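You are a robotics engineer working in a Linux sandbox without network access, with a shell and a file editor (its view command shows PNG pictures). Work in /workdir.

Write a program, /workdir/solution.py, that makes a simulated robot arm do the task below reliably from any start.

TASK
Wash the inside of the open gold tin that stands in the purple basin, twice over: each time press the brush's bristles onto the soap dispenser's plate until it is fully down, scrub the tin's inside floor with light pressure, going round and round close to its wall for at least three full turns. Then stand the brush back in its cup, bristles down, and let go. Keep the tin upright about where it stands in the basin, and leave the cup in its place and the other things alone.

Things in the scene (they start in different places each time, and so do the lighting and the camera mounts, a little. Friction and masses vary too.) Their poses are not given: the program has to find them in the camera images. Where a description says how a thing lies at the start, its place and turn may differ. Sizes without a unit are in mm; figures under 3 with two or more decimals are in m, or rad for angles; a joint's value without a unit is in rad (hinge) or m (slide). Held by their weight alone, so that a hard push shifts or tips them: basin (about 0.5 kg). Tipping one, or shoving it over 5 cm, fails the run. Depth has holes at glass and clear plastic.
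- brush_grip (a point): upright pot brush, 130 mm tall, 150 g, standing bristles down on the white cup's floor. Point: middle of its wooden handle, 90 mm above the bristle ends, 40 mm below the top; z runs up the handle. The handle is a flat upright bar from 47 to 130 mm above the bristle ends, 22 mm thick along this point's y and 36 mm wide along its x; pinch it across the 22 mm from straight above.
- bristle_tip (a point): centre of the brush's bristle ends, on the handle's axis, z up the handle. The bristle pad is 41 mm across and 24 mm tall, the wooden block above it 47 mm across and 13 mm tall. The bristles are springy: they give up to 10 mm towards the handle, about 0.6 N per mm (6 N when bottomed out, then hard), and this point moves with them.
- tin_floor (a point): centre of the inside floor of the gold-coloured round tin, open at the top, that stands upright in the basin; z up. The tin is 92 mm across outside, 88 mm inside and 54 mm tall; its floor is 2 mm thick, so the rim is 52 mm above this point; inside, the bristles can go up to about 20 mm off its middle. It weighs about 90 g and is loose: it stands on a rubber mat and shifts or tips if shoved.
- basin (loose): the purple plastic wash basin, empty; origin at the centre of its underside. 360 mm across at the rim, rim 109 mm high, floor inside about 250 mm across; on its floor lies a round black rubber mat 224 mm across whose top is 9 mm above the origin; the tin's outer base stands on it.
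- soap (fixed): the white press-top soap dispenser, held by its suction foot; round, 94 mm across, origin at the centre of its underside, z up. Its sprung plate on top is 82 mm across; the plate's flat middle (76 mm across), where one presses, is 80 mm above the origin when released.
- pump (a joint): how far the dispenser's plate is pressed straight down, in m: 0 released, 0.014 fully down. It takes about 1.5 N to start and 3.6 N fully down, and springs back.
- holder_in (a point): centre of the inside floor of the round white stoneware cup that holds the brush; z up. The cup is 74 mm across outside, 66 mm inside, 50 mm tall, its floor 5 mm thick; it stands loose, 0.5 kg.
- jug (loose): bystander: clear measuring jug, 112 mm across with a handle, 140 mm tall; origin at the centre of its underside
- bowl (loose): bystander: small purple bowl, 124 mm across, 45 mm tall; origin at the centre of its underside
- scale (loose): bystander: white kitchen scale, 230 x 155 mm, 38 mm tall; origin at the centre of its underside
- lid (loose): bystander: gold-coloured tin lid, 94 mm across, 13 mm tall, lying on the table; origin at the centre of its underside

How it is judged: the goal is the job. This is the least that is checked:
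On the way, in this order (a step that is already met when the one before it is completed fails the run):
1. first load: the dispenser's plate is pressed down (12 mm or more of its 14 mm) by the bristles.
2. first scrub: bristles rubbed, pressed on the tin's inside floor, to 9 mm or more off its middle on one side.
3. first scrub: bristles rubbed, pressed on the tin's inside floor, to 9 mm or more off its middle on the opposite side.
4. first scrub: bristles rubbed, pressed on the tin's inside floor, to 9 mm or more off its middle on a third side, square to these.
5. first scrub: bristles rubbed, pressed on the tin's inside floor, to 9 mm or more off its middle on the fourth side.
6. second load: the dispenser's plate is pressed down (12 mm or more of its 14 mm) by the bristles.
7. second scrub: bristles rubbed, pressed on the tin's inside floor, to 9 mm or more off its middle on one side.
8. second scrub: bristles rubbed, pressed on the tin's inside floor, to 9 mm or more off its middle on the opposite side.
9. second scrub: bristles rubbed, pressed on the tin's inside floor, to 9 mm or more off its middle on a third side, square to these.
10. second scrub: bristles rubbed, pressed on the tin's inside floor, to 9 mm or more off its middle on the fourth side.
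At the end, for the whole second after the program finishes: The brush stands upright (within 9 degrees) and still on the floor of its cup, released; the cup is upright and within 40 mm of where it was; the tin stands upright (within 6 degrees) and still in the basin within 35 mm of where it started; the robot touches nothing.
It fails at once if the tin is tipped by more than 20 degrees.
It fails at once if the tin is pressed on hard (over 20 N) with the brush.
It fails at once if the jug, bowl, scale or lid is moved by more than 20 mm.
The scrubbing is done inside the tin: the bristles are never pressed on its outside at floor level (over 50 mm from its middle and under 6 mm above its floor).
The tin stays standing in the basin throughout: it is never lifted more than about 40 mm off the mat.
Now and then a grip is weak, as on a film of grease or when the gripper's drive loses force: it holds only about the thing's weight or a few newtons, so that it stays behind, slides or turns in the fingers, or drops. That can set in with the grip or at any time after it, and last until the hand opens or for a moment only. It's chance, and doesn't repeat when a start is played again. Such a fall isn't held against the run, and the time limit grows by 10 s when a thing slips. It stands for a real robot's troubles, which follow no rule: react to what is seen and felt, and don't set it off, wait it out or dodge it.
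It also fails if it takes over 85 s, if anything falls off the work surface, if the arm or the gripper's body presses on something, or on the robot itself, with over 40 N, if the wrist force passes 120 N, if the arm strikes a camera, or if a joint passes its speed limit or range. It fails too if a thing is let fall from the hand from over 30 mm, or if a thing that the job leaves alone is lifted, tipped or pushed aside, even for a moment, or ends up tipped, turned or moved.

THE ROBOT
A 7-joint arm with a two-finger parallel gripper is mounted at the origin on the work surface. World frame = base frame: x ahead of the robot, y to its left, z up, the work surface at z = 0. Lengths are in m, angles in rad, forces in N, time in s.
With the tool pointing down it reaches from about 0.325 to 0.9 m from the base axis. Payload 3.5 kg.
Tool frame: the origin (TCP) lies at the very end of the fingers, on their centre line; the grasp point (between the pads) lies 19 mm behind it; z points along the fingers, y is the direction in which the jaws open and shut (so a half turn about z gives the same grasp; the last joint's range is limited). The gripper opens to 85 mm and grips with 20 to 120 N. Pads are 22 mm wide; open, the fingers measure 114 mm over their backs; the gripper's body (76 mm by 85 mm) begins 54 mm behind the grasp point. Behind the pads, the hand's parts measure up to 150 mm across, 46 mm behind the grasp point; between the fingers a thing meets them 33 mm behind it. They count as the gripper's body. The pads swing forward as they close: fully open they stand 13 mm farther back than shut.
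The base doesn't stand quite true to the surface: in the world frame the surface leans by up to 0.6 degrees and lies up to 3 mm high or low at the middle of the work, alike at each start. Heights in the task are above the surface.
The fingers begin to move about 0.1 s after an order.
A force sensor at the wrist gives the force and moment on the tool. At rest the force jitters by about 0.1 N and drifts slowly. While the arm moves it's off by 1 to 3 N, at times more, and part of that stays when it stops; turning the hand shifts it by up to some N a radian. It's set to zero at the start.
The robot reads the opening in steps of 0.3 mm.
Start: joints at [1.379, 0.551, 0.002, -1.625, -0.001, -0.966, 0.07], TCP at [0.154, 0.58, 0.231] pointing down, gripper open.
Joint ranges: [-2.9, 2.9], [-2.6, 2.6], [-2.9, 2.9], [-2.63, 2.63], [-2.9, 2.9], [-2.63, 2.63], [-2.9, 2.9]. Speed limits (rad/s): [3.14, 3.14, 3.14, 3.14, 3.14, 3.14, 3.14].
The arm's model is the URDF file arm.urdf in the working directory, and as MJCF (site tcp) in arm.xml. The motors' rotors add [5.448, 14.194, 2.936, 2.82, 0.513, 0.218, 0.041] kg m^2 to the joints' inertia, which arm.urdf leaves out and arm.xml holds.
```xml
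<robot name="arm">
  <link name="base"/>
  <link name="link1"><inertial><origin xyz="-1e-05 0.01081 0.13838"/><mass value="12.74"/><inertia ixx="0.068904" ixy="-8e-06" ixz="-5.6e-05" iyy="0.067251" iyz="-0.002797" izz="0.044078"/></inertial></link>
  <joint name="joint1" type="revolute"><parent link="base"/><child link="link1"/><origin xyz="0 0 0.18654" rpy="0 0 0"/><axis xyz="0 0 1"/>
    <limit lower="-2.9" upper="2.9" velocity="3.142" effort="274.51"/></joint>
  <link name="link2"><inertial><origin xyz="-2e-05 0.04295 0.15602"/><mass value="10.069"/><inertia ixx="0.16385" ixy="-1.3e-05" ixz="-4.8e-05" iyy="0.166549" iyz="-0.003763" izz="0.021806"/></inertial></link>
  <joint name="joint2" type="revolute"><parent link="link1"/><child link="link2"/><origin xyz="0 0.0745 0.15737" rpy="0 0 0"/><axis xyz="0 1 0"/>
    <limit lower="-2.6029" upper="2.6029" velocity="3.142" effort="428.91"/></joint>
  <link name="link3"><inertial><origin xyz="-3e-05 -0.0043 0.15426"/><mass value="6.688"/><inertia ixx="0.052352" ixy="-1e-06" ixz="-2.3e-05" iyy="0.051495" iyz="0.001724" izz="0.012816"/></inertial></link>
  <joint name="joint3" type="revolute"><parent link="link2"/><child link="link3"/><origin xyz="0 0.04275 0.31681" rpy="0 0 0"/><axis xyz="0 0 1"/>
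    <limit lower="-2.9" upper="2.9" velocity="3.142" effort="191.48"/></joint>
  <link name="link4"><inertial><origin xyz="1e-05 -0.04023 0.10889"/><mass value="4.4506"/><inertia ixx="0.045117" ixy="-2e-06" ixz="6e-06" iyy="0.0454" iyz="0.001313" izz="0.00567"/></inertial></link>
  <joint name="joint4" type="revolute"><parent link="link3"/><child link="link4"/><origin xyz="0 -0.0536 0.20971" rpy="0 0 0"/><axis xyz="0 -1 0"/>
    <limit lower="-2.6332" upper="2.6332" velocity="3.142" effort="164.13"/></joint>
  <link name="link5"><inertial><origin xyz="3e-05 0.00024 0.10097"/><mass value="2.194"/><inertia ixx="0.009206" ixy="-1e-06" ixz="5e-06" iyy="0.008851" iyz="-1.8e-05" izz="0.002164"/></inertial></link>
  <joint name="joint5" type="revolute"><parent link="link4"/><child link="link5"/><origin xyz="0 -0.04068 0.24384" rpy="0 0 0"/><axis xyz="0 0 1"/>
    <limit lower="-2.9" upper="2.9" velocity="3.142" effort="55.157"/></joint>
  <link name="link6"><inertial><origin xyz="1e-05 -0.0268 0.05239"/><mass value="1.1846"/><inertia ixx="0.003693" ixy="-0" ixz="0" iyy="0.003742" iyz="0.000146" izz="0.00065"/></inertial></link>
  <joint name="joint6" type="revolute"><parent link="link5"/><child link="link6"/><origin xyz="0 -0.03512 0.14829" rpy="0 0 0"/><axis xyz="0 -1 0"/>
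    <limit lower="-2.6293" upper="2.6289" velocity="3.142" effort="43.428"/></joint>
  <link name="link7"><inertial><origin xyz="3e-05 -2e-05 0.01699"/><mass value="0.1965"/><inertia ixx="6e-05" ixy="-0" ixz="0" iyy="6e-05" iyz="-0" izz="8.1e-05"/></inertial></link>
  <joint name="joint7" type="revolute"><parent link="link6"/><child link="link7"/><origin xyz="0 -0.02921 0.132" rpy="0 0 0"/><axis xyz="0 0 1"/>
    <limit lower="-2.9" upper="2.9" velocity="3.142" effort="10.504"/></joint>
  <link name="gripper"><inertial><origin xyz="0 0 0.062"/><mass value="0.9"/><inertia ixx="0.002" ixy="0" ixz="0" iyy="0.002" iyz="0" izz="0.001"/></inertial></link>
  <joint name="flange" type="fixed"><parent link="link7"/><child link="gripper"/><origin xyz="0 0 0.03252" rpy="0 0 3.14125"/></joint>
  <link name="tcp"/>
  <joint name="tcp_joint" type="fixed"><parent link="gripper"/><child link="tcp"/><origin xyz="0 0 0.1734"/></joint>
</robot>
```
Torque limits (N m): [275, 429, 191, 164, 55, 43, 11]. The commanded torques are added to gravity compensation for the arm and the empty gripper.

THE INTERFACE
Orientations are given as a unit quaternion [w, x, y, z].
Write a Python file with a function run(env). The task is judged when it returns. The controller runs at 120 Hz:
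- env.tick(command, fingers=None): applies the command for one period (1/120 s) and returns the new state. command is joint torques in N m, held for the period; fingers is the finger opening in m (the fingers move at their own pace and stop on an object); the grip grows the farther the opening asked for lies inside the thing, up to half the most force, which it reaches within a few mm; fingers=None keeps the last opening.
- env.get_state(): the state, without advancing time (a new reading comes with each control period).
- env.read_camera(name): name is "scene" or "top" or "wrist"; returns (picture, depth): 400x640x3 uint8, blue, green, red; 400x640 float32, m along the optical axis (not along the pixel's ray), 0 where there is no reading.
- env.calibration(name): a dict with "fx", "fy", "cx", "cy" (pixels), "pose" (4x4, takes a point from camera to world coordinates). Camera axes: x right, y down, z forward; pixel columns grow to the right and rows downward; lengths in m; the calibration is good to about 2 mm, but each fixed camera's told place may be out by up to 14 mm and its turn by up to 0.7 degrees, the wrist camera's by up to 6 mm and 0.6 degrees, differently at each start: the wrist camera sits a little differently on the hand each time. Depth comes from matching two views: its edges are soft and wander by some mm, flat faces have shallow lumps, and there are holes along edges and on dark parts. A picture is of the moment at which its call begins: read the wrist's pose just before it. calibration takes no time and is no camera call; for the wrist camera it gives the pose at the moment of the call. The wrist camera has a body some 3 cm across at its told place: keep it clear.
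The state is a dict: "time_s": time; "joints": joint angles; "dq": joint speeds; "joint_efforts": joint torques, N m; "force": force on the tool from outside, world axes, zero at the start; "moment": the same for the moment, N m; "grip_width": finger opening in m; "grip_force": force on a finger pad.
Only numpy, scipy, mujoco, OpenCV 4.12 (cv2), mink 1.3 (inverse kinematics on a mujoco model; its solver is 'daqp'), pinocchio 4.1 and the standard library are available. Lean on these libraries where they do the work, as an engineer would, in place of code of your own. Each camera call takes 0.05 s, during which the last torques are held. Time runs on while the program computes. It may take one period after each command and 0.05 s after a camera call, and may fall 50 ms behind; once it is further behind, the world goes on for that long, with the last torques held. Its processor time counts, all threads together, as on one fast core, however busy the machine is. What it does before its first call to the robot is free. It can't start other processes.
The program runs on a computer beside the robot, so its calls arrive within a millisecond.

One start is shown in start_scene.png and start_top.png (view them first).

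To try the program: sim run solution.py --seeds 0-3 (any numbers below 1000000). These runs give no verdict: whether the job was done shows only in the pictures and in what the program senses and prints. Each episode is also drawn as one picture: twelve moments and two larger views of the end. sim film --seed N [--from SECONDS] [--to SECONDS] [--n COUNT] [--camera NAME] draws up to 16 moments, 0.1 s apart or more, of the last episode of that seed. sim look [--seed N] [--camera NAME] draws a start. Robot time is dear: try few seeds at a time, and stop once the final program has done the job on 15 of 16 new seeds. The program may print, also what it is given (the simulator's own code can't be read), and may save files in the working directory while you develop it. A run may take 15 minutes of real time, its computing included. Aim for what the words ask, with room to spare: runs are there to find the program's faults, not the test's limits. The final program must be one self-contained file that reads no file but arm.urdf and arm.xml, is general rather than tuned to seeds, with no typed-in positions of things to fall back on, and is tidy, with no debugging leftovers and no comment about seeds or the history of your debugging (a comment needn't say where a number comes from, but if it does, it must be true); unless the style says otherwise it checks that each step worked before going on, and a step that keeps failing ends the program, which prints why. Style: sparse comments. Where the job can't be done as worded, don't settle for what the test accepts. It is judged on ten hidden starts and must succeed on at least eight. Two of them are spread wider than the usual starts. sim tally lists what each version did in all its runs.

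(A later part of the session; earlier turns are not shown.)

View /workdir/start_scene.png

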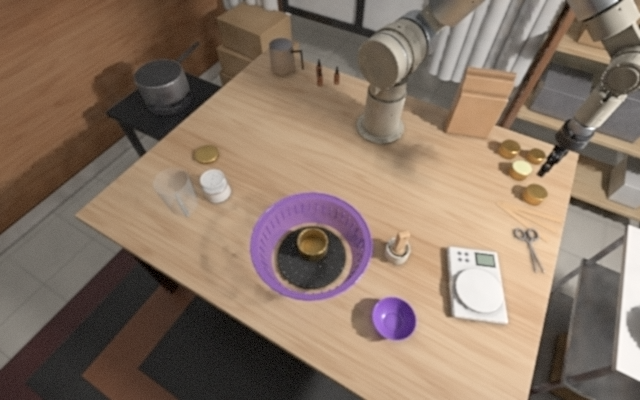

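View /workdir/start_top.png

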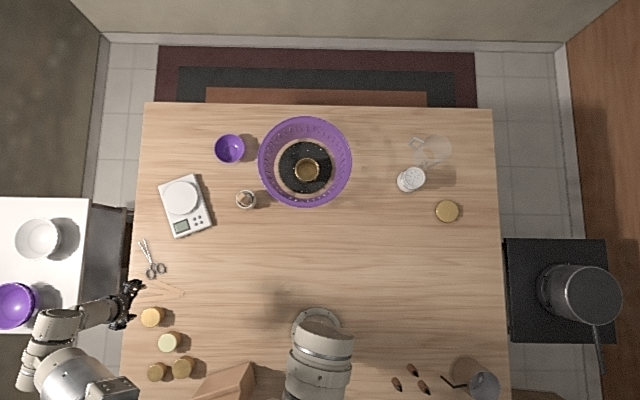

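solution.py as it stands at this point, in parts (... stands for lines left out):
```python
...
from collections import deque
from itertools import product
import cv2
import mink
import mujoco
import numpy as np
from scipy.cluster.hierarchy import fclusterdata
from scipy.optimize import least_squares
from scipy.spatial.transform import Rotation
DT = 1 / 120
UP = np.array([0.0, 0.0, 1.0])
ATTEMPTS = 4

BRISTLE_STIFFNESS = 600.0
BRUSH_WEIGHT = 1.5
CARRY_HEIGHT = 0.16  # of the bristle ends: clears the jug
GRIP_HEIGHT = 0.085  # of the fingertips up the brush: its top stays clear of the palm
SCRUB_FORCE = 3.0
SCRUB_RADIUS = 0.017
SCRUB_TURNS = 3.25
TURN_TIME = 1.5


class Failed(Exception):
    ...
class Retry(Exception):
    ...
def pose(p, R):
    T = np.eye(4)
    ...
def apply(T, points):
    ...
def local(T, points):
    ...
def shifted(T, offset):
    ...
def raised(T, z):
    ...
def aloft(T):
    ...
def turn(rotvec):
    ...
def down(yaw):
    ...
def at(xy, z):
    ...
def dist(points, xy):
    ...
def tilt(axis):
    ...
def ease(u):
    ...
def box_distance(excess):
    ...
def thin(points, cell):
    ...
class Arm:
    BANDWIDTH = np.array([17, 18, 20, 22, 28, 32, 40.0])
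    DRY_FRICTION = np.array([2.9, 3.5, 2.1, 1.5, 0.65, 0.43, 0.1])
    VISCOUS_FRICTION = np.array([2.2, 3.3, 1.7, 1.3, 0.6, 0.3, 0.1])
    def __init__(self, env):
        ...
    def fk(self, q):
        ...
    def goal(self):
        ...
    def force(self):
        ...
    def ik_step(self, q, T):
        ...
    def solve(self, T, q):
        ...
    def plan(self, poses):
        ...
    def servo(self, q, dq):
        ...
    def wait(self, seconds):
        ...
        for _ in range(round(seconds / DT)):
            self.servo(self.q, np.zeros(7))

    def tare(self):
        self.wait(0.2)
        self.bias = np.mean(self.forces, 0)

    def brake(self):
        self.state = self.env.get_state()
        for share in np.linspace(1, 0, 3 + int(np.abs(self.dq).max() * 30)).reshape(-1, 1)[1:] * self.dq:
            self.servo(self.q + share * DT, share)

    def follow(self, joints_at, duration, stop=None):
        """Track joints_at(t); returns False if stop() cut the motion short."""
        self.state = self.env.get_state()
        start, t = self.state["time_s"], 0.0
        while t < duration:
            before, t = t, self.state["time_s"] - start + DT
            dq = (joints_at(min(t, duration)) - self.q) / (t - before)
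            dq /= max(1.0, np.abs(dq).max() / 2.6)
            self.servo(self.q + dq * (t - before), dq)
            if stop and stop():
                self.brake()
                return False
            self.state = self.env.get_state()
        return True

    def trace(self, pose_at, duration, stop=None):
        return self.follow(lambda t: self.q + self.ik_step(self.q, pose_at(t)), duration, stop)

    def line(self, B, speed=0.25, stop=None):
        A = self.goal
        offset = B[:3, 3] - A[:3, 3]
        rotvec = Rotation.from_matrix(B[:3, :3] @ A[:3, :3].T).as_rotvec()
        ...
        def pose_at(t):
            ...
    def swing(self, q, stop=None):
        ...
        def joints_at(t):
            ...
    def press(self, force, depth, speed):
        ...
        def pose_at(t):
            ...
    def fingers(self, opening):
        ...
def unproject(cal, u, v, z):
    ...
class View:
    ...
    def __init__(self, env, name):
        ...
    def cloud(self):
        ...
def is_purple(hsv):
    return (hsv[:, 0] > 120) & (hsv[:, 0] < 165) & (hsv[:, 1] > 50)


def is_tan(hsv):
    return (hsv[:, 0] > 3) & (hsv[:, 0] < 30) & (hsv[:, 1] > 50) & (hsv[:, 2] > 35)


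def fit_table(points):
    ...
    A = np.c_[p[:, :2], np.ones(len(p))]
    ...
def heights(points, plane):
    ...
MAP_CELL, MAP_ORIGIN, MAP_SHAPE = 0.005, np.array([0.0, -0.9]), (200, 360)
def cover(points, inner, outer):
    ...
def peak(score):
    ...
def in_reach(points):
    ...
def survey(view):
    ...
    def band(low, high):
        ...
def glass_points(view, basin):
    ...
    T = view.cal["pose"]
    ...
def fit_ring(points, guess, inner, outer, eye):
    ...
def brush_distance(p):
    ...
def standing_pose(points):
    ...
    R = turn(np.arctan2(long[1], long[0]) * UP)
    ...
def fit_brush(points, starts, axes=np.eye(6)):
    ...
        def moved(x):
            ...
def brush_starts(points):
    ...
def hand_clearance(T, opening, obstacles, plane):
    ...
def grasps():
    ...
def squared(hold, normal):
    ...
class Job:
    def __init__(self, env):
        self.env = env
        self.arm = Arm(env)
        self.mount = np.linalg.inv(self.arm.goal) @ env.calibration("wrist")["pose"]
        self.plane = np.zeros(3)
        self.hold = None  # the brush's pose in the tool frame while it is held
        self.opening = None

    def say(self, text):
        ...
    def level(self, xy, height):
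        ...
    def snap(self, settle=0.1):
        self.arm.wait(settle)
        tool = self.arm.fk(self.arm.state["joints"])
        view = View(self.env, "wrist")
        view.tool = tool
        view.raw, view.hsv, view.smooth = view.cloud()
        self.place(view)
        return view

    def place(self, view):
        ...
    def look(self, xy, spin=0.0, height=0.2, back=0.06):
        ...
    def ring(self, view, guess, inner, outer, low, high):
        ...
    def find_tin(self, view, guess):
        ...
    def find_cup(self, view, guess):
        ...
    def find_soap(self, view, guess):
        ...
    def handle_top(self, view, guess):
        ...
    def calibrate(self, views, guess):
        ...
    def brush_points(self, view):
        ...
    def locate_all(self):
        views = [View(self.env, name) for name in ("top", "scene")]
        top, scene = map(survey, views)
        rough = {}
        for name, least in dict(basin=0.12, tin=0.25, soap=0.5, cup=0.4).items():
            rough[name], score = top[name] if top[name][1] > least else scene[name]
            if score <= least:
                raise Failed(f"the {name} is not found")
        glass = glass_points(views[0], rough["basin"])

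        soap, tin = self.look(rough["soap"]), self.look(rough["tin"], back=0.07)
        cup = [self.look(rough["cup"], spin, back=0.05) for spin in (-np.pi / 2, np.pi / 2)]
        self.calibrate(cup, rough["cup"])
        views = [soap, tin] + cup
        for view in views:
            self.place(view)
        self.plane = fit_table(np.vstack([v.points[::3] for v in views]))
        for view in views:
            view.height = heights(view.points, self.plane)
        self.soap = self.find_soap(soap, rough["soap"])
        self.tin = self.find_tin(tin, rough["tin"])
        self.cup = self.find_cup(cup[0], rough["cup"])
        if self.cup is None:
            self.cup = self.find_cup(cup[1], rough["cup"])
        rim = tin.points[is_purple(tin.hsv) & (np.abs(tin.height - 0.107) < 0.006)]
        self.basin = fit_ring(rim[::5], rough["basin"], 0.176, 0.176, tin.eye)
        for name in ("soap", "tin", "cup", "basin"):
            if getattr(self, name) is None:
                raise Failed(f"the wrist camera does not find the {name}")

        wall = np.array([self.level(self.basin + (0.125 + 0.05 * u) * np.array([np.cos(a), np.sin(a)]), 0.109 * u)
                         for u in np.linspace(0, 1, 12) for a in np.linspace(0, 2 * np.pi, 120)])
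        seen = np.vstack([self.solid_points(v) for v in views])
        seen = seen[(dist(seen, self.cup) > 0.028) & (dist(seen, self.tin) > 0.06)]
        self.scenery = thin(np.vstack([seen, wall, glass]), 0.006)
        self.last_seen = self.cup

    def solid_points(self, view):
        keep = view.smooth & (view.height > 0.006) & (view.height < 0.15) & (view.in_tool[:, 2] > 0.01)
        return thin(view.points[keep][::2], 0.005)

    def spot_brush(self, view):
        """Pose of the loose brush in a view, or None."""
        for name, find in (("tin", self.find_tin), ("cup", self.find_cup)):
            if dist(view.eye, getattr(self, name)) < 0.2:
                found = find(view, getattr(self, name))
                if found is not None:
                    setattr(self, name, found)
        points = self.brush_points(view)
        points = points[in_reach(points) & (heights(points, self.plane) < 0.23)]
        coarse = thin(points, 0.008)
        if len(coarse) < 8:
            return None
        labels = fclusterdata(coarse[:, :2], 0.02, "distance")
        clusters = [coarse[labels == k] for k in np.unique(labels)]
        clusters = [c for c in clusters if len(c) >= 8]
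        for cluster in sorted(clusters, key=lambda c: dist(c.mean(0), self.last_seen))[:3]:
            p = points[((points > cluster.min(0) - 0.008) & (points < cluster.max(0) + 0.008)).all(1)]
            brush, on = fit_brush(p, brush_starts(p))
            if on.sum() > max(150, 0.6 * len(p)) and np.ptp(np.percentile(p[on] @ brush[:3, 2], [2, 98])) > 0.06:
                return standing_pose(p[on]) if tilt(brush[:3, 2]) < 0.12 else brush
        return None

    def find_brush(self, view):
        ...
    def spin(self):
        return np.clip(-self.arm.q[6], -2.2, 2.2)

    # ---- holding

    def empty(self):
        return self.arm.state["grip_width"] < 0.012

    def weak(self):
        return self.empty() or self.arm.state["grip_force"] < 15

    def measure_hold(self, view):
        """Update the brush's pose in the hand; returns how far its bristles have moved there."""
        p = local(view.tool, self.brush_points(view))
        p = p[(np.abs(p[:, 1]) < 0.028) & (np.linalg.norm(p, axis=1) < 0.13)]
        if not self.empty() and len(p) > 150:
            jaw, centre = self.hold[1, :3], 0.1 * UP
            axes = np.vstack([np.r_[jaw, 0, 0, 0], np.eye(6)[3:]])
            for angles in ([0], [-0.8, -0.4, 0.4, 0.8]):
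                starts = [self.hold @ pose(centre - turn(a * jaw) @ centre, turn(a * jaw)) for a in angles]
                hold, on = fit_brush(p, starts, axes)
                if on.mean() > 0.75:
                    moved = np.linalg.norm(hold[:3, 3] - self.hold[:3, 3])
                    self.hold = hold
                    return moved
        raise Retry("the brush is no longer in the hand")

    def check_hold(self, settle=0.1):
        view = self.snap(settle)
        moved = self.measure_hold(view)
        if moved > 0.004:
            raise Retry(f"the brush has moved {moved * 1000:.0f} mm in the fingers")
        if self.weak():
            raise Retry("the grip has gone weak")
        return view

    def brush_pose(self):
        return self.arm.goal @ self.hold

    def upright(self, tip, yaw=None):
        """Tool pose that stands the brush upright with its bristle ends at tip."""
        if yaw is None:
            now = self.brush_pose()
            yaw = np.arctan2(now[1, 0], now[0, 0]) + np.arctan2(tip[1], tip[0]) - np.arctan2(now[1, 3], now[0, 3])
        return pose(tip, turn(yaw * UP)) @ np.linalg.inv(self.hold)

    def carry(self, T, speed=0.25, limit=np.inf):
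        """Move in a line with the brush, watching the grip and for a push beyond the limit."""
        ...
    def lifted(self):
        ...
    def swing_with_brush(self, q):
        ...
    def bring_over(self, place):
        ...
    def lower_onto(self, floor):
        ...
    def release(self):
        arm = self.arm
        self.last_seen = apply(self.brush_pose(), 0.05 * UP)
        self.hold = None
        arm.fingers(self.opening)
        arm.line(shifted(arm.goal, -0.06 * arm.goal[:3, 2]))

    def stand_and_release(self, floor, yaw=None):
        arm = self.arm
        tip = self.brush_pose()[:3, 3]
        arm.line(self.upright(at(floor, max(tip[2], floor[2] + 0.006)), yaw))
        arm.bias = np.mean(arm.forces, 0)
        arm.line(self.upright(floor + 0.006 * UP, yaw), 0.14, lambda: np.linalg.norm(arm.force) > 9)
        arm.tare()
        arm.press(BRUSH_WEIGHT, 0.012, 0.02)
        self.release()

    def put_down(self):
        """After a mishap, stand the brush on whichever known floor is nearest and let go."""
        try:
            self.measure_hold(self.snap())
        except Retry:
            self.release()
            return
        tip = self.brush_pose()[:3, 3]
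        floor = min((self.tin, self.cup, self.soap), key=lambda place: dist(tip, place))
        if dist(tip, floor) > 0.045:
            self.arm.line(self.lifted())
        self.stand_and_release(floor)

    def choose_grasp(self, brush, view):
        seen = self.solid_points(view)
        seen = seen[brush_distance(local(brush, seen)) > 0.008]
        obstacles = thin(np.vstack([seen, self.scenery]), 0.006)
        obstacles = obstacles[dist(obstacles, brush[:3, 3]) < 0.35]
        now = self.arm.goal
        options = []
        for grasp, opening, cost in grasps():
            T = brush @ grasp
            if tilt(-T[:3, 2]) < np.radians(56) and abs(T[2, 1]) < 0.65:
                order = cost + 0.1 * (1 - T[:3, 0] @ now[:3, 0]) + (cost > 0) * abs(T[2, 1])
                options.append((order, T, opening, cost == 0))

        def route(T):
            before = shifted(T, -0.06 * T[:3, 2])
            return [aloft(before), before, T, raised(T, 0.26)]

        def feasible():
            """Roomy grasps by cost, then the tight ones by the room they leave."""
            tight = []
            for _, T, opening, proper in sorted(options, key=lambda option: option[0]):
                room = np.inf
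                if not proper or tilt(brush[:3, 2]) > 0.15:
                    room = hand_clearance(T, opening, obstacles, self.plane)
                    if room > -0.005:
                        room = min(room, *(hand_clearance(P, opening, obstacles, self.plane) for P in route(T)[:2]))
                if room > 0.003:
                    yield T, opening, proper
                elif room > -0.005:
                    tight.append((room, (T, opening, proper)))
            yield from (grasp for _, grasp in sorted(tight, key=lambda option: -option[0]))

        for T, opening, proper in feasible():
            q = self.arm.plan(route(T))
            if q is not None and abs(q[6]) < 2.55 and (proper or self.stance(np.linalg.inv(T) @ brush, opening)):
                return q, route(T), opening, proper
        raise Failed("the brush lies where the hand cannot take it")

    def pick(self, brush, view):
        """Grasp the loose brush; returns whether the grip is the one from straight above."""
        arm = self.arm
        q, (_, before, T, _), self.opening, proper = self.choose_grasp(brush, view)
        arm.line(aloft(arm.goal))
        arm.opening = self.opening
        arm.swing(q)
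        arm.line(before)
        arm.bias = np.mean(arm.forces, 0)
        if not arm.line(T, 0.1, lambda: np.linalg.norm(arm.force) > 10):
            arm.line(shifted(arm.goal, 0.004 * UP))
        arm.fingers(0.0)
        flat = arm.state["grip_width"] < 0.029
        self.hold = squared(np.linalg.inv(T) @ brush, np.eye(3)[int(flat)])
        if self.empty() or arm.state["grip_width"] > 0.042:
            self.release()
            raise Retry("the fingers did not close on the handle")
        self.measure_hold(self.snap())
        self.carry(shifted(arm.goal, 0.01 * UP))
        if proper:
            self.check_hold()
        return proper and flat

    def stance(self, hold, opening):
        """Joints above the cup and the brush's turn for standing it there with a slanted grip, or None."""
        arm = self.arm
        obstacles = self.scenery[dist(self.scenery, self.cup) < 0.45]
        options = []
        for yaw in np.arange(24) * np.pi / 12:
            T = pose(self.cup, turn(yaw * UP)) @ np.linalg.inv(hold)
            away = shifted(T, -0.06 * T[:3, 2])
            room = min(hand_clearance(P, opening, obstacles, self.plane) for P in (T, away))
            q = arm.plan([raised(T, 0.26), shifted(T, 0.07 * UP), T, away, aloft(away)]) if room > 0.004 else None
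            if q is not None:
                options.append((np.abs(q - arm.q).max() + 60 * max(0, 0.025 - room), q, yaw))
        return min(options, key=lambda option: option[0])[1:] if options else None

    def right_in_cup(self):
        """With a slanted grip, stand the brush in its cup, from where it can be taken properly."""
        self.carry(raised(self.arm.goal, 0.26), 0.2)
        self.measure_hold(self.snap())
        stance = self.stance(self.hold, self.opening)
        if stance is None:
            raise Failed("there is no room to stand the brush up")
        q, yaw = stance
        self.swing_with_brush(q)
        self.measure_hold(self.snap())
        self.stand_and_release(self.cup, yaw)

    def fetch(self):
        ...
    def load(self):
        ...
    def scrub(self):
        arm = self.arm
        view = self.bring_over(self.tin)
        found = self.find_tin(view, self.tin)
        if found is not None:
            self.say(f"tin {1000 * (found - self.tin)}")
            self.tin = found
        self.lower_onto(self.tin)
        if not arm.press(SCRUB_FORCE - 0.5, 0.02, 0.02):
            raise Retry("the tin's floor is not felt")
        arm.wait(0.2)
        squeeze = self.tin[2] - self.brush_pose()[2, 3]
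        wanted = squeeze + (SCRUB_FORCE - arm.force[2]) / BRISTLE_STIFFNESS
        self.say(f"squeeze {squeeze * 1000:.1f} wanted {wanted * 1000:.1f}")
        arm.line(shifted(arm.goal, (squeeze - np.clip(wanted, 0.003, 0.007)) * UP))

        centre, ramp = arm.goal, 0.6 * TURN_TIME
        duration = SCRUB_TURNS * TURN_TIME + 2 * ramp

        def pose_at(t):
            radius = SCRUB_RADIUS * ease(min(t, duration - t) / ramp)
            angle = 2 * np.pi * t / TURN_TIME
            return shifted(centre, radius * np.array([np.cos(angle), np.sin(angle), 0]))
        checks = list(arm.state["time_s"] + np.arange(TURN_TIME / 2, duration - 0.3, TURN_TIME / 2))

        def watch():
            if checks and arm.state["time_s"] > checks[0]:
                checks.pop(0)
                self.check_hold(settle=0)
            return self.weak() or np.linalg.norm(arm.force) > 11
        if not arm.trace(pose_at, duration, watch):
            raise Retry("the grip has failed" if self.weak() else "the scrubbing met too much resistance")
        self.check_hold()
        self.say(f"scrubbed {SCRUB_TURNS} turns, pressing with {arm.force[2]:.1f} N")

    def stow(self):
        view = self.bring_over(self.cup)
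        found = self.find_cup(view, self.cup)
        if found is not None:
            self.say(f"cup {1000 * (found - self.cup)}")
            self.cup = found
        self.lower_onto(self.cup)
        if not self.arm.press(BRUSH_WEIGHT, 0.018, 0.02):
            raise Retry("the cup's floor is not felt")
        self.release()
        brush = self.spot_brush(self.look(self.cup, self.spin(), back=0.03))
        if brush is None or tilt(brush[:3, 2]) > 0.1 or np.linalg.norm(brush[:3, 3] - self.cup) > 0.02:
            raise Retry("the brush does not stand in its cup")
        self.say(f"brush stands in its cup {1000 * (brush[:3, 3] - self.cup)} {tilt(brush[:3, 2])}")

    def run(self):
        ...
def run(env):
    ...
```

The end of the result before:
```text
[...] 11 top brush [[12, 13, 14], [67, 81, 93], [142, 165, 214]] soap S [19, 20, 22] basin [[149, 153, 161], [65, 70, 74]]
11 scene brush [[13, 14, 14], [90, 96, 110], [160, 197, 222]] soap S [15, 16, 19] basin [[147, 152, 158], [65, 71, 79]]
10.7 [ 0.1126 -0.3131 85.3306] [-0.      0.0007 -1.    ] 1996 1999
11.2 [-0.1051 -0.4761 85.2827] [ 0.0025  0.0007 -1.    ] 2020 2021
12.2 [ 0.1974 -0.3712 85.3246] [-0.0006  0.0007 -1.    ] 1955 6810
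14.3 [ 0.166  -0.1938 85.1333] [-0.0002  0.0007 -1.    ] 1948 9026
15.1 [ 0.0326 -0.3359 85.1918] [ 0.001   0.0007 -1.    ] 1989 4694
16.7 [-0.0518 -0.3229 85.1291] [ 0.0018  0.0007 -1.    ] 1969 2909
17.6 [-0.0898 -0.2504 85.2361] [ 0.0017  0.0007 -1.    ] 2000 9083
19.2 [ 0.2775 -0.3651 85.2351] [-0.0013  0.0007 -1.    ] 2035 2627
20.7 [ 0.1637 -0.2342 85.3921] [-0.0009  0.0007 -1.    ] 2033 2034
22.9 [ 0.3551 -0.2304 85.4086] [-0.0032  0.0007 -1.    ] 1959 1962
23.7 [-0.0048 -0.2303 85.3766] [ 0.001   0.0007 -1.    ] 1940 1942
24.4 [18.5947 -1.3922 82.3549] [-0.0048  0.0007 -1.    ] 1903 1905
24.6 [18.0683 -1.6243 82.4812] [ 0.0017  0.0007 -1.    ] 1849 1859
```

```bash
cd /workdir; python3 - <<'E'
exec(open('dev/ed.py').read())
rep("(hsv[:, 0] > 120) & (hsv[:, 0] < 165) & (hsv[:, 1] > 50)","(hsv[:, 0] > 118) & (hsv[:, 0] < 170) & (hsv[:, 1] > 40)")
rep("(hsv[:, 1] > 50) & (hsv[:, 2] > 35)","(hsv[:, 1] > 42) & (hsv[:, 2] > 35)")
between("    def brake(self):","    def trace(",'''    def brake(self):
        now = self.env.get_state()
        self.q, self.state = self.q + self.dq * (now["time_s"] - self.state["time_s"]), now
        for dq in np.linspace(self.dq, 0, 4 + int(np.abs(self.dq).max() * 36))[1:]:
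            self.servo(self.q + dq * DT, dq)

    def follow(self, joints_at, duration, stop=None):
        """Track joints_at(t); returns False if stop() cut the motion short."""
        self.state = self.env.get_state()
        start, t = self.state["time_s"], 0.0
        while t < duration:
            before, t = t, self.state["time_s"] - start + DT
            dq = (joints_at(min(t, duration)) - self.q) / (t - before)
            dq /= max(1.0, np.abs(dq).max() / 2.6)
            self.servo(self.q + dq * (t - before), dq)
            if stop and stop():
                self.brake()
                return False
            self.state = self.env.get_state()
        return True

''')
rep("        self.hold = None  # the brush's pose in the tool frame while it is held\n        self.opening = None\n",
"""        self.soap = self.tin = self.cup = self.basin = self.scenery = self.last_seen = None
        self.hold = None  # the brush's pose in the tool frame while it is held
        self.first_hold = None
        self.opening = None
""")
between("    def weak(self):","    def brush_pose",'''    def weak(self):
        return self.empty() or self.arm.state["grip_force"] < FIRM_GRIP

    def measure_hold(self, view):
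        """Update the brush's pose in the hand; False if it is not seen there."""
        p = local(view.tool, self.brush_points(view))
        p = p[(np.abs(p[:, 1]) < 0.028) & (np.linalg.norm(p, axis=1) < 0.13)]
        if self.empty() or len(p) < 150:
            return False
        jaw, centre = self.hold[1, :3], 0.1 * UP
        axes = np.vstack([np.r_[jaw, 0, 0, 0], np.eye(6)[3:]])
        for angles in ([0], [-0.8, -0.4, 0.4, 0.8]):
            starts = [self.hold @ pose(centre - turn(a * jaw) @ centre, turn(a * jaw)) for a in angles]
            hold, on = fit_brush(p, starts, axes)
            if on.mean() > 0.75:
                self.hold = hold
                return True
        return False

    def grip_fault(self, view):
        if not self.measure_hold(view):
            return "the brush is not seen in the hand"
        moved = np.linalg.norm(self.hold[:3, 3] - self.first_hold[:3, 3])
        if moved > 0.004:
            return f"the brush has moved {moved * 1000:.0f} mm in the fingers"
        return "the grip has gone weak" if self.weak() else None

    def check_hold(self):
        view = self.snap()
        fault = self.grip_fault(view)
        if fault:
            raise Retry(fault)
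        return view

''')
rep("SCRUB_FORCE = 3.0","FIRM_GRIP = 45.0  # N on a pad; a sound grip gives 60\nSCRUB_FORCE = 3.0")
between("    def stand_and_release","    def choose_grasp",'''    def stand_and_release(self, floor, yaw=None):
        """Set the brush on a floor and let go, allowing for its having moved in the fingers."""
        arm = self.arm
        height = self.brush_pose()[2, 3] - floor[2]
        arm.line(self.upright(floor + max(height, 0.006) * UP, yaw), stop=self.empty)
        arm.bias = np.mean(arm.forces, 0)
        for gap in (0.065, 0.006):
            if height > gap + 0.01 and not self.empty():
                self.measure_hold(self.snap())
                arm.line(self.upright(floor + gap * UP, yaw), 0.14, lambda: np.linalg.norm(arm.force) > 9)
        if not self.empty():
            arm.tare()
            arm.press(BRUSH_WEIGHT, 0.02, 0.02)
        self.release()

    def put_down(self):
        """After a mishap, stand the brush on whichever known floor is nearest and let go."""
        self.measure_hold(self.snap())
        if self.empty():
            self.release()
            return
        tip = self.brush_pose()[:3, 3]
        floor = min((self.tin, self.cup, self.soap), key=lambda place: dist(tip, place))
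        if dist(tip, floor) > 0.045:
            self.arm.line(self.lifted())
        self.stand_and_release(floor)

''')
between("        if self.empty() or arm.state[\"grip_width\"] > 0.042:","    def stance(",'''        fault = "the fingers did not close on the handle"
        if arm.state["grip_width"] < 0.042 and self.measure_hold(self.snap()):
            self.first_hold, gripped = self.hold, arm.goal
            arm.line(shifted(gripped, 0.01 * UP))
            if not proper:
                self.measure_hold(self.snap())
                self.first_hold = self.hold
            fault = self.grip_fault(self.snap())
            if not fault:
                return proper and flat
            arm.line(gripped)
        self.release()
        raise Retry(fault)

''')
rep("        self.carry(raised(self.arm.goal, 0.26), 0.2)\n        self.measure_hold(self.snap())\n","""        self.arm.line(raised(self.arm.goal, 0.26), 0.2, self.empty)
        if not self.measure_hold(self.snap()) and self.empty():
            raise Retry("the brush has left the hand")
""")
between("        self.lower_onto(self.tin)","        centre, ramp",'''        self.lower_onto(self.tin)
        if not arm.press(SCRUB_FORCE - 0.5, 0.02, 0.02):
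            raise Retry("the tin's floor is not felt")
        self.check_hold()
        squeeze = self.tin[2] - self.brush_pose()[2, 3]
        wanted = squeeze + (SCRUB_FORCE - arm.force[2]) / BRISTLE_STIFFNESS
        arm.line(shifted(arm.goal, (squeeze - np.clip(wanted, 0.003, 0.007)) * UP))

''')
between("        def watch():","    def stow",'''        def trouble():
            if checks and arm.state["time_s"] > checks[0]:
                checks.pop(0)
                return self.grip_fault(self.snap(settle=0))
            return self.weak() or np.linalg.norm(arm.force) > 11
        finished = arm.trace(pose_at, duration, trouble)
        self.check_hold()
        if not finished:
            raise Retry("the scrubbing was cut short")
        if arm.force[2] < 1.0:
            raise Retry("the bristles have lost the floor")
        self.say(f"scrubbed {SCRUB_TURNS} turns, pressing with {arm.force[2]:.1f} N")

''')
rep("""        self.arm.wait(settle)
""","""        if settle:
            self.arm.wait(settle)
""")
rep('''        found = self.find_tin(view, self.tin)
        if found is not None:
            self.say(f"tin {1000 * (found - self.tin)}")
            self.tin = found
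''','')
rep('''        found = self.find_cup(view, self.cup)
        if found is not None:
            self.say(f"cup {1000 * (found - self.cup)}")
            self.cup = found
''','')
rep("        view = self.bring_over(self.tin)\n","        self.update_places(self.bring_over(self.tin))\n")
rep("        view = self.bring_over(self.cup)\n","        self.update_places(self.bring_over(self.cup))\n")
between("    def spot_brush(self, view):","        points = self.brush_points(view)\n        points = points[in_reach",'''    def update_places(self, view):
        """The tin and the cup are loose: measure them anew whenever the camera is over them."""
        for name, find in (("tin", self.find_tin), ("cup", self.find_cup)):
            if dist(view.eye, getattr(self, name)) < 0.2:
                found = find(view, getattr(self, name))
                if found is not None:
                    setattr(self, name, found)

    def spot_brush(self, view):
        """Pose of the loose brush in a view, or None."""
        self.update_places(view)
''')
rep('''self.say(f"brush stands in its cup {1000 * (brush[:3, 3] - self.cup)} {tilt(brush[:3, 2])}")''','''self.say(f"brush stands in its cup, {dist(brush[:3, 3], self.cup) * 1000:.0f} mm off its middle")''')
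rep('''        self.say(f"scrubbed {SCRUB_TURNS} turns, pressing with {arm.force[2]:.1f} N")''','''        self.update_places(view)
        self.say(f"scrubbed {SCRUB_TURNS} turns, pressing with {arm.force[2]:.1f} N;"
                 f" the tin is {dist(self.tin, self.tin_start) * 1000:.0f} mm from where it stood")''')
rep("        finished = arm.trace(pose_at, duration, trouble)\n        self.check_hold()","        finished = arm.trace(pose_at, duration, trouble)\n        view = self.check_hold()")
rep("        self.soap = self.tin = self.cup = self.basin = self.scenery = self.last_seen = None\n","        self.soap = self.tin = self.cup = self.basin = None\n        self.tin_start = self.scenery = self.last_seen = None\n")
rep("        self.last_seen = self.cup\n","        self.tin_start, self.last_seen = self.tin, self.cup\n")
save()
E
sed -n '/^class Job/,$p' solution.py
```

```text
class Job:
    def __init__(self, env):
        self.env = env
        self.arm = Arm(env)
        self.mount = np.linalg.inv(self.arm.goal) @ env.calibration("wrist")["pose"]
        self.plane = np.zeros(3)
        self.soap = self.tin = self.cup = self.basin = None
        self.tin_start = self.scenery = self.last_seen = None
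        self.hold = None  # the brush's pose in the tool frame while it is held
        self.first_hold = None
        self.opening = None

    def say(self, text):
        print(f"{self.arm.state['time_s']:5.1f} s  {text}")

    def level(self, xy, height):
        return at(xy, xy[:2] @ self.plane[:2] + self.plane[2] + height)

    # ---- looking

    def snap(self, settle=0.1):
        if settle:
            self.arm.wait(settle)
        tool = self.arm.fk(self.arm.state["joints"])
        view = View(self.env, "wrist")
        view.tool = tool
        view.raw, view.hsv, view.smooth = view.cloud()
        self.place(view)
        return view

    def place(self, view):
        view.eye = apply(view.tool, self.mount[:3, 3])
        view.in_tool = apply(self.mount, view.raw)
        view.points = apply(view.tool, view.in_tool)
        view.height = heights(view.points, self.plane)

    def look(self, xy, spin=0.0, height=0.2, back=0.06):
        arm = self.arm
        R = down(np.arctan2(xy[1], xy[0]) + spin)
        xy = xy[:2] * np.clip(dist(xy, (0, 0)), 0.36, 0.82) / dist(xy, (0, 0))
        q = arm.plan([pose(at(xy, height) - back * R[:, 0], R)])
        if q is None:
            raise Failed("a place to look from is out of reach")
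        arm.line(aloft(arm.goal))
        arm.swing(q)
        return self.snap()

    def ring(self, view, guess, inner, outer, low, high):
        keep = (view.height > low) & (view.height < high) & (dist(view.points, guess) < outer + 0.035)
        return fit_ring(view.points[keep & ~is_purple(view.hsv)], guess, inner, outer, view.eye)

    def find_tin(self, view, guess):
        centre = self.ring(view, guess, 0.044, 0.046, 0.03, 0.068)
        return None if centre is None else self.level(centre, 0.011)

    def find_cup(self, view, guess):
        keep = (view.height > 0.042) & (view.height < 0.056) & (dist(view.points, guess) < 0.075)
        keep &= (view.hsv[:, 1] < 70) & ~is_purple(view.hsv)
        centre = fit_ring(view.points[keep], guess, 0.0345, 0.0355, view.eye)
        return None if centre is None else self.level(centre, 0.005)

    def find_soap(self, view, guess):
        keep = (np.abs(view.height - 0.08) < 0.007) & (dist(view.points, guess) < 0.09) & ~is_purple(view.hsv)
        plate = view.points[keep]
        centre, score = peak(cover(plate, 0, 0.04))
        if score < 0.7:
            return None
        plate = thin(plate[dist(plate, centre) < 0.05], 0.002)
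        centre = cv2.minEnclosingCircle(plate[:, :2].astype(np.float32) * 1000)[0]
        return at(np.array(centre) / 1000, np.median(plate[:, 2]))

    def handle_top(self, view, guess):
        keep = (np.abs(view.height - 0.133) < 0.015) & (dist(view.points, guess) < 0.05) & view.smooth
        p = view.points[keep & ~is_purple(view.hsv)]
        if len(p) < 100:
            raise Failed("the brush is not seen in its cup")
        return standing_pose(p)[:2, 3]

    def calibrate(self, views, guess):
        """Correct the wrist camera's mount from two views half a turn apart, in which its errors are opposed."""
        to_tool = views[0].tool[:3, :3].T
        planes = [fit_table(v.points) for v in views]
        lean = np.r_[(planes[1] - planes[0])[:2] / 2, 0]
        self.mount[:3, :3] = turn(to_tool @ np.cross(lean, UP)) @ self.mount[:3, :3]
        for view in views:
            self.place(view)
        tops = [self.handle_top(v, guess) for v in views]
        self.mount[:3, 3] += to_tool @ at((tops[1] - tops[0]) / 2, 0)

    def brush_points(self, view):
        """Wood-coloured points that belong neither to the hand nor to a known thing."""
        p, h, t = view.points, view.height, view.in_tool
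        keep = view.smooth & is_tan(view.hsv) & (h > 0.018)
        between = (np.abs(t[:, 1]) < self.arm.state["grip_width"] / 2 - 0.002) & (t[:, 2] > -0.058)
        keep &= (t[:, 2] > 0.004) | between
        p, h = p[keep], h[keep]
        known = (np.abs(dist(p, self.tin) - 0.045) < 0.007) & (h < 0.068)
        known |= (np.abs(dist(p, self.cup) - 0.035) < 0.006) & (h < 0.054)
        known |= (dist(p, self.soap) < 0.052) & (h < 0.085)
        return thin(p[~known], 0.0015)

    def locate_all(self):
        views = [View(self.env, name) for name in ("top", "scene")]
        top, scene = map(survey, views)
        rough = {}
        for name, least in dict(basin=0.12, tin=0.25, soap=0.5, cup=0.4).items():
            rough[name], score = top[name] if top[name][1] > least else scene[name]
            if score <= least:
                raise Failed(f"the {name} is not found")
        glass = glass_points(views[0], rough["basin"])

        soap, tin = self.look(rough["soap"]), self.look(rough["tin"], back=0.07)
        cup = [self.look(rough["cup"], spin, back=0.05) for spin in (-np.pi / 2, np.pi / 2)]
        self.calibrate(cup, rough["cup"])
        views = [soap, tin] + cup
        for view in views:
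            self.place(view)
        self.plane = fit_table(np.vstack([v.points[::3] for v in views]))
        for view in views:
            view.height = heights(view.points, self.plane)
        self.soap = self.find_soap(soap, rough["soap"])
        self.tin = self.find_tin(tin, rough["tin"])
        self.cup = self.find_cup(cup[0], rough["cup"])
        if self.cup is None:
            self.cup = self.find_cup(cup[1], rough["cup"])
        rim = tin.points[is_purple(tin.hsv) & (np.abs(tin.height - 0.107) < 0.006)]
        self.basin = fit_ring(rim[::5], rough["basin"], 0.176, 0.176, tin.eye)
        for name in ("soap", "tin", "cup", "basin"):
            if getattr(self, name) is None:
                raise Failed(f"the wrist camera does not find the {name}")

        wall = np.array([self.level(self.basin + (0.125 + 0.05 * u) * np.array([np.cos(a), np.sin(a)]), 0.109 * u)
                         for u in np.linspace(0, 1, 12) for a in np.linspace(0, 2 * np.pi, 120)])
        seen = np.vstack([self.solid_points(v) for v in views])
        seen = seen[(dist(seen, self.cup) > 0.028) & (dist(seen, self.tin) > 0.06)]
        self.scenery = thin(np.vstack([seen, wall, glass]), 0.006)
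        self.tin_start, self.last_seen = self.tin, self.cup

    def solid_points(self, view):
        keep = view.smooth & (view.height > 0.006) & (view.height < 0.15) & (view.in_tool[:, 2] > 0.01)
        return thin(view.points[keep][::2], 0.005)

    def update_places(self, view):
        """The tin and the cup are loose: measure them anew whenever the camera is over them."""
        for name, find in (("tin", self.find_tin), ("cup", self.find_cup)):
            if dist(view.eye, getattr(self, name)) < 0.2:
                found = find(view, getattr(self, name))
                if found is not None:
                    setattr(self, name, found)

    def spot_brush(self, view):
        """Pose of the loose brush in a view, or None."""
        self.update_places(view)
        points = self.brush_points(view)
        points = points[in_reach(points) & (heights(points, self.plane) < 0.23)]
        coarse = thin(points, 0.008)
        if len(coarse) < 8:
            return None
        labels = fclusterdata(coarse[:, :2], 0.02, "distance")
        clusters = [coarse[labels == k] for k in np.unique(labels)]
        clusters = [c for c in clusters if len(c) >= 8]
        for cluster in sorted(clusters, key=lambda c: dist(c.mean(0), self.last_seen))[:3]:
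            p = points[((points > cluster.min(0) - 0.008) & (points < cluster.max(0) + 0.008)).all(1)]
            brush, on = fit_brush(p, brush_starts(p))
            if on.sum() > max(150, 0.6 * len(p)) and np.ptp(np.percentile(p[on] @ brush[:3, 2], [2, 98])) > 0.06:
                return standing_pose(p[on]) if tilt(brush[:3, 2]) < 0.12 else brush
        return None

    def find_brush(self, view):
        """Search the view, then where the brush was last seen, then farther off; returns its pose and a close view."""
        places = [self.last_seen, self.basin, self.soap, self.cup]
        while True:
            brush = self.spot_brush(view)
            if brush is not None:
                self.last_seen = apply(brush, 0.07 * UP)
                height = max(0.21, apply(brush, 0.13 * UP)[2] + 0.04)
                far = view.tool[2, 3] > height + 0.06 or dist(view.tool[:3, 3], self.last_seen) > 0.1
                if far or tilt(-view.tool[:3, 2]) > 0.3:
                    view = self.look(self.last_seen, self.spin(), height, back=0.03)
                    brush = self.spot_brush(view)
            if brush is not None:
                return brush, view
            if not places:
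                raise Failed("the brush is lost")
            view = self.look(places.pop(0), self.spin(), 0.36, back=0.03)

    def spin(self):
        return np.clip(-self.arm.q[6], -2.2, 2.2)

    # ---- holding

    def empty(self):
        return self.arm.state["grip_width"] < 0.012

    def weak(self):
        return self.empty() or self.arm.state["grip_force"] < FIRM_GRIP

    def measure_hold(self, view):
        """Update the brush's pose in the hand; False if it is not seen there."""
        p = local(view.tool, self.brush_points(view))
        p = p[(np.abs(p[:, 1]) < 0.028) & (np.linalg.norm(p, axis=1) < 0.13)]
        if self.empty() or len(p) < 150:
            return False
        jaw, centre = self.hold[1, :3], 0.1 * UP
        axes = np.vstack([np.r_[jaw, 0, 0, 0], np.eye(6)[3:]])
        for angles in ([0], [-0.8, -0.4, 0.4, 0.8]):
            starts = [self.hold @ pose(centre - turn(a * jaw) @ centre, turn(a * jaw)) for a in angles]
            hold, on = fit_brush(p, starts, axes)
            if on.mean() > 0.75:
                self.hold = hold
                return True
        return False

    def grip_fault(self, view):
        if not self.measure_hold(view):
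            return "the brush is not seen in the hand"
        moved = np.linalg.norm(self.hold[:3, 3] - self.first_hold[:3, 3])
        if moved > 0.004:
            return f"the brush has moved {moved * 1000:.0f} mm in the fingers"
        return "the grip has gone weak" if self.weak() else None

    def check_hold(self):
        view = self.snap()
        fault = self.grip_fault(view)
        if fault:
            raise Retry(fault)
        return view

    def brush_pose(self):
        return self.arm.goal @ self.hold

    def upright(self, tip, yaw=None):
        """Tool pose that stands the brush upright with its bristle ends at tip."""
        if yaw is None:
            now = self.brush_pose()
            yaw = np.arctan2(now[1, 0], now[0, 0]) + np.arctan2(tip[1], tip[0]) - np.arctan2(now[1, 3], now[0, 3])
        return pose(tip, turn(yaw * UP)) @ np.linalg.inv(self.hold)

    def carry(self, T, speed=0.25, limit=np.inf):
        """Move in a line with the brush, watching the grip and for a push beyond the limit."""
        arm = self.arm
        if not arm.line(T, speed, lambda: self.weak() or np.linalg.norm(arm.force) > limit):
            raise Retry("the grip has failed" if self.weak() else "the brush has met something")

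    def lifted(self):
        brush = self.brush_pose()
        height = CARRY_HEIGHT + 0.06 * tilt(brush[:3, 2])
        return shifted(self.arm.goal, max(0.0, height - brush[2, 3]) * UP)

    def swing_with_brush(self, q):
        if not self.arm.swing(q, self.empty):
            raise Retry("the brush has left the hand")

    def bring_over(self, place):
        """Carry the brush to above a place; returns the view there."""
        brush = self.brush_pose()
        if dist(brush[:3, 3], place) > 0.015 or tilt(brush[:3, 2]) > 0.1:
            self.carry(self.lifted(), 0.2)
            self.check_hold()
            q = self.arm.plan([self.upright(at(place, CARRY_HEIGHT))])
            if q is None:
                q = self.arm.plan([pose(at(place, 0.25), down(np.arctan2(place[1], place[0])))])
            if q is None:
                raise Failed("a place is out of reach")
            self.swing_with_brush(q)
        return self.check_hold()

    def lower_onto(self, floor):
        """Bring the bristles to just above a floor and zero the force there."""
        if self.brush_pose()[2, 3] > floor[2] + 0.012:
            self.carry(self.upright(at(floor, self.brush_pose()[2, 3])))
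        self.arm.bias = np.mean(self.arm.forces, 0)
        self.carry(self.upright(floor + 0.008 * UP), 0.14, limit=9.0)
        self.check_hold()
        self.arm.tare()

    def release(self):
        arm = self.arm
        self.last_seen = apply(self.brush_pose(), 0.05 * UP)
        self.hold = None
        arm.fingers(self.opening)
        arm.line(shifted(arm.goal, -0.06 * arm.goal[:3, 2]))

    def stand_and_release(self, floor, yaw=None):
        """Set the brush on a floor and let go, allowing for its having moved in the fingers."""
        arm = self.arm
        height = self.brush_pose()[2, 3] - floor[2]
        arm.line(self.upright(floor + max(height, 0.006) * UP, yaw), stop=self.empty)
        arm.bias = np.mean(arm.forces, 0)
        for gap in (0.065, 0.006):
            if height > gap + 0.01 and not self.empty():
                self.measure_hold(self.snap())
                arm.line(self.upright(floor + gap * UP, yaw), 0.14, lambda: np.linalg.norm(arm.force) > 9)
        if not self.empty():
            arm.tare()
            arm.press(BRUSH_WEIGHT, 0.02, 0.02)
        self.release()

    def put_down(self):
        """After a mishap, stand the brush on whichever known floor is nearest and let go."""
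        self.measure_hold(self.snap())
        if self.empty():
            self.release()
            return
        tip = self.brush_pose()[:3, 3]
        floor = min((self.tin, self.cup, self.soap), key=lambda place: dist(tip, place))
        if dist(tip, floor) > 0.045:
            self.arm.line(self.lifted())
        self.stand_and_release(floor)

    def choose_grasp(self, brush, view):
        seen = self.solid_points(view)
        seen = seen[brush_distance(local(brush, seen)) > 0.008]
        obstacles = thin(np.vstack([seen, self.scenery]), 0.006)
        obstacles = obstacles[dist(obstacles, brush[:3, 3]) < 0.35]
        now = self.arm.goal
        options = []
        for grasp, opening, cost in grasps():
            T = brush @ grasp
            if tilt(-T[:3, 2]) < np.radians(56) and abs(T[2, 1]) < 0.65:
                order = cost + 0.1 * (1 - T[:3, 0] @ now[:3, 0]) + (cost > 0) * abs(T[2, 1])
                options.append((order, T, opening, cost == 0))

        def route(T):
            before = shifted(T, -0.06 * T[:3, 2])
            return [aloft(before), before, T, raised(T, 0.26)]

        def feasible():
            """Roomy grasps by cost, then the tight ones by the room they leave."""
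            tight = []
            for _, T, opening, proper in sorted(options, key=lambda option: option[0]):
                room = np.inf
                if not proper or tilt(brush[:3, 2]) > 0.15:
                    room = hand_clearance(T, opening, obstacles, self.plane)
                    if room > -0.005:
                        room = min(room, *(hand_clearance(P, opening, obstacles, self.plane) for P in route(T)[:2]))
                if room > 0.003:
                    yield T, opening, proper
                elif room > -0.005:
                    tight.append((room, (T, opening, proper)))
            yield from (grasp for _, grasp in sorted(tight, key=lambda option: -option[0]))

        for T, opening, proper in feasible():
            q = self.arm.plan(route(T))
            if q is not None and abs(q[6]) < 2.55 and (proper or self.stance(np.linalg.inv(T) @ brush, opening)):
                return q, route(T), opening, proper
        raise Failed("the brush lies where the hand cannot take it")

    def pick(self, brush, view):
        """Grasp the loose brush; returns whether the grip is the one from straight above."""
        arm = self.arm
        q, (_, before, T, _), self.opening, proper = self.choose_grasp(brush, view)
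        arm.line(aloft(arm.goal))
        arm.opening = self.opening
        arm.swing(q)
        arm.line(before)
        arm.bias = np.mean(arm.forces, 0)
        if not arm.line(T, 0.1, lambda: np.linalg.norm(arm.force) > 10):
            arm.line(shifted(arm.goal, 0.004 * UP))
        arm.fingers(0.0)
        flat = arm.state["grip_width"] < 0.029
        self.hold = squared(np.linalg.inv(T) @ brush, np.eye(3)[int(flat)])
        fault = "the fingers did not close on the handle"
        if arm.state["grip_width"] < 0.042 and self.measure_hold(self.snap()):
            self.first_hold, gripped = self.hold, arm.goal
            arm.line(shifted(gripped, 0.01 * UP))
            if not proper:
                self.measure_hold(self.snap())
                self.first_hold = self.hold
            fault = self.grip_fault(self.snap())
            if not fault:
                return proper and flat
            arm.line(gripped)
        self.release()
        raise Retry(fault)

    def stance(self, hold, opening):
        """Joints above the cup and the brush's turn for standing it there with a slanted grip, or None."""
        arm = self.arm
        obstacles = self.scenery[dist(self.scenery, self.cup) < 0.45]
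        options = []
        for yaw in np.arange(24) * np.pi / 12:
            T = pose(self.cup, turn(yaw * UP)) @ np.linalg.inv(hold)
            away = shifted(T, -0.06 * T[:3, 2])
            room = min(hand_clearance(P, opening, obstacles, self.plane) for P in (T, away))
            q = arm.plan([raised(T, 0.26), shifted(T, 0.07 * UP), T, away, aloft(away)]) if room > 0.004 else None
            if q is not None:
                options.append((np.abs(q - arm.q).max() + 60 * max(0, 0.025 - room), q, yaw))
        return min(options, key=lambda option: option[0])[1:] if options else None

    def right_in_cup(self):
        """With a slanted grip, stand the brush in its cup, from where it can be taken properly."""
        self.arm.line(raised(self.arm.goal, 0.26), 0.2, self.empty)
        if not self.measure_hold(self.snap()) and self.empty():
            raise Retry("the brush has left the hand")
        stance = self.stance(self.hold, self.opening)
        if stance is None:
            raise Failed("there is no room to stand the brush up")
        q, yaw = stance
        self.swing_with_brush(q)
        self.measure_hold(self.snap())
        self.stand_and_release(self.cup, yaw)

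    def fetch(self):
        for _ in range(ATTEMPTS):
            brush, view = self.find_brush(self.snap())
            if self.pick(brush, view):
                self.say("brush in hand")
                return
            self.right_in_cup()
        raise Failed("the brush cannot be stood up")

    # ---- steps

    def load(self):
        arm = self.arm
        self.bring_over(self.soap)
        self.lower_onto(self.soap)
        for force, depth, speed in ((4.6, 0.04, 0.025), (7.0, 0.012, 0.008)):
            pressed = arm.press(force, depth, speed)
            view = self.check_hold()
            r = dist(view.points, self.soap)
            plate = view.points[(r > 0.026) & (r < 0.036) & (view.height > 0.05) & (view.height < 0.09), 2]
            stroke = self.soap[2] - np.median(plate) if len(plate) > 30 else 0.0
            if pressed and stroke > (0.0135 if arm.force[2] < 6 else 0.012) and arm.force[2] > 4:
                self.say(f"plate pressed {stroke * 1000:.1f} mm with {arm.force[2]:.1f} N")
                return
        raise Retry("the plate did not go fully down")

    def scrub(self):
        arm = self.arm
        self.update_places(self.bring_over(self.tin))
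        self.lower_onto(self.tin)
        if not arm.press(SCRUB_FORCE - 0.5, 0.02, 0.02):
            raise Retry("the tin's floor is not felt")
        self.check_hold()
        squeeze = self.tin[2] - self.brush_pose()[2, 3]
        wanted = squeeze + (SCRUB_FORCE - arm.force[2]) / BRISTLE_STIFFNESS
        arm.line(shifted(arm.goal, (squeeze - np.clip(wanted, 0.003, 0.007)) * UP))

        centre, ramp = arm.goal, 0.6 * TURN_TIME
        duration = SCRUB_TURNS * TURN_TIME + 2 * ramp

        def pose_at(t):
            radius = SCRUB_RADIUS * ease(min(t, duration - t) / ramp)
            angle = 2 * np.pi * t / TURN_TIME
            return shifted(centre, radius * np.array([np.cos(angle), np.sin(angle), 0]))
        checks = list(arm.state["time_s"] + np.arange(TURN_TIME / 2, duration - 0.3, TURN_TIME / 2))

        def trouble():
            if checks and arm.state["time_s"] > checks[0]:
                checks.pop(0)
                return self.grip_fault(self.snap(settle=0))
            return self.weak() or np.linalg.norm(arm.force) > 11
        finished = arm.trace(pose_at, duration, trouble)
        view = self.check_hold()
        if not finished:
            raise Retry("the scrubbing was cut short")
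        if arm.force[2] < 1.0:
            raise Retry("the bristles have lost the floor")
        self.update_places(view)
        self.say(f"scrubbed {SCRUB_TURNS} turns, pressing with {arm.force[2]:.1f} N;"
                 f" the tin is {dist(self.tin, self.tin_start) * 1000:.0f} mm from where it stood")

    def stow(self):
        self.update_places(self.bring_over(self.cup))
        self.lower_onto(self.cup)
        if not self.arm.press(BRUSH_WEIGHT, 0.018, 0.02):
            raise Retry("the cup's floor is not felt")
        self.release()
        brush = self.spot_brush(self.look(self.cup, self.spin(), back=0.03))
        if brush is None or tilt(brush[:3, 2]) > 0.1 or np.linalg.norm(brush[:3, 3] - self.cup) > 0.02:
            raise Retry("the brush does not stand in its cup")
        self.say(f"brush stands in its cup, {dist(brush[:3, 3], self.cup) * 1000:.0f} mm off its middle")

    def run(self):
        self.locate_all()
        for step in (self.load, self.scrub, self.load, self.scrub, self.stow):
            mishap = False
            for _ in range(ATTEMPTS):
                try:
                    if mishap and self.hold is not None:
                        self.put_down()
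                    if self.hold is None:
                        self.fetch()
                    step()
                    break
                except Retry as why:
                    self.say(f"{step.__name__}: {why}")
                    mishap = True
            else:
                raise Failed(f"the step '{step.__name__}' keeps failing")


def run(env):
    job = Job(env)
    try:
        job.run()
        job.say("done")
    except Failed as why:
        job.say(f"gave up: {why}")
    job.arm.wait(0.1)
```

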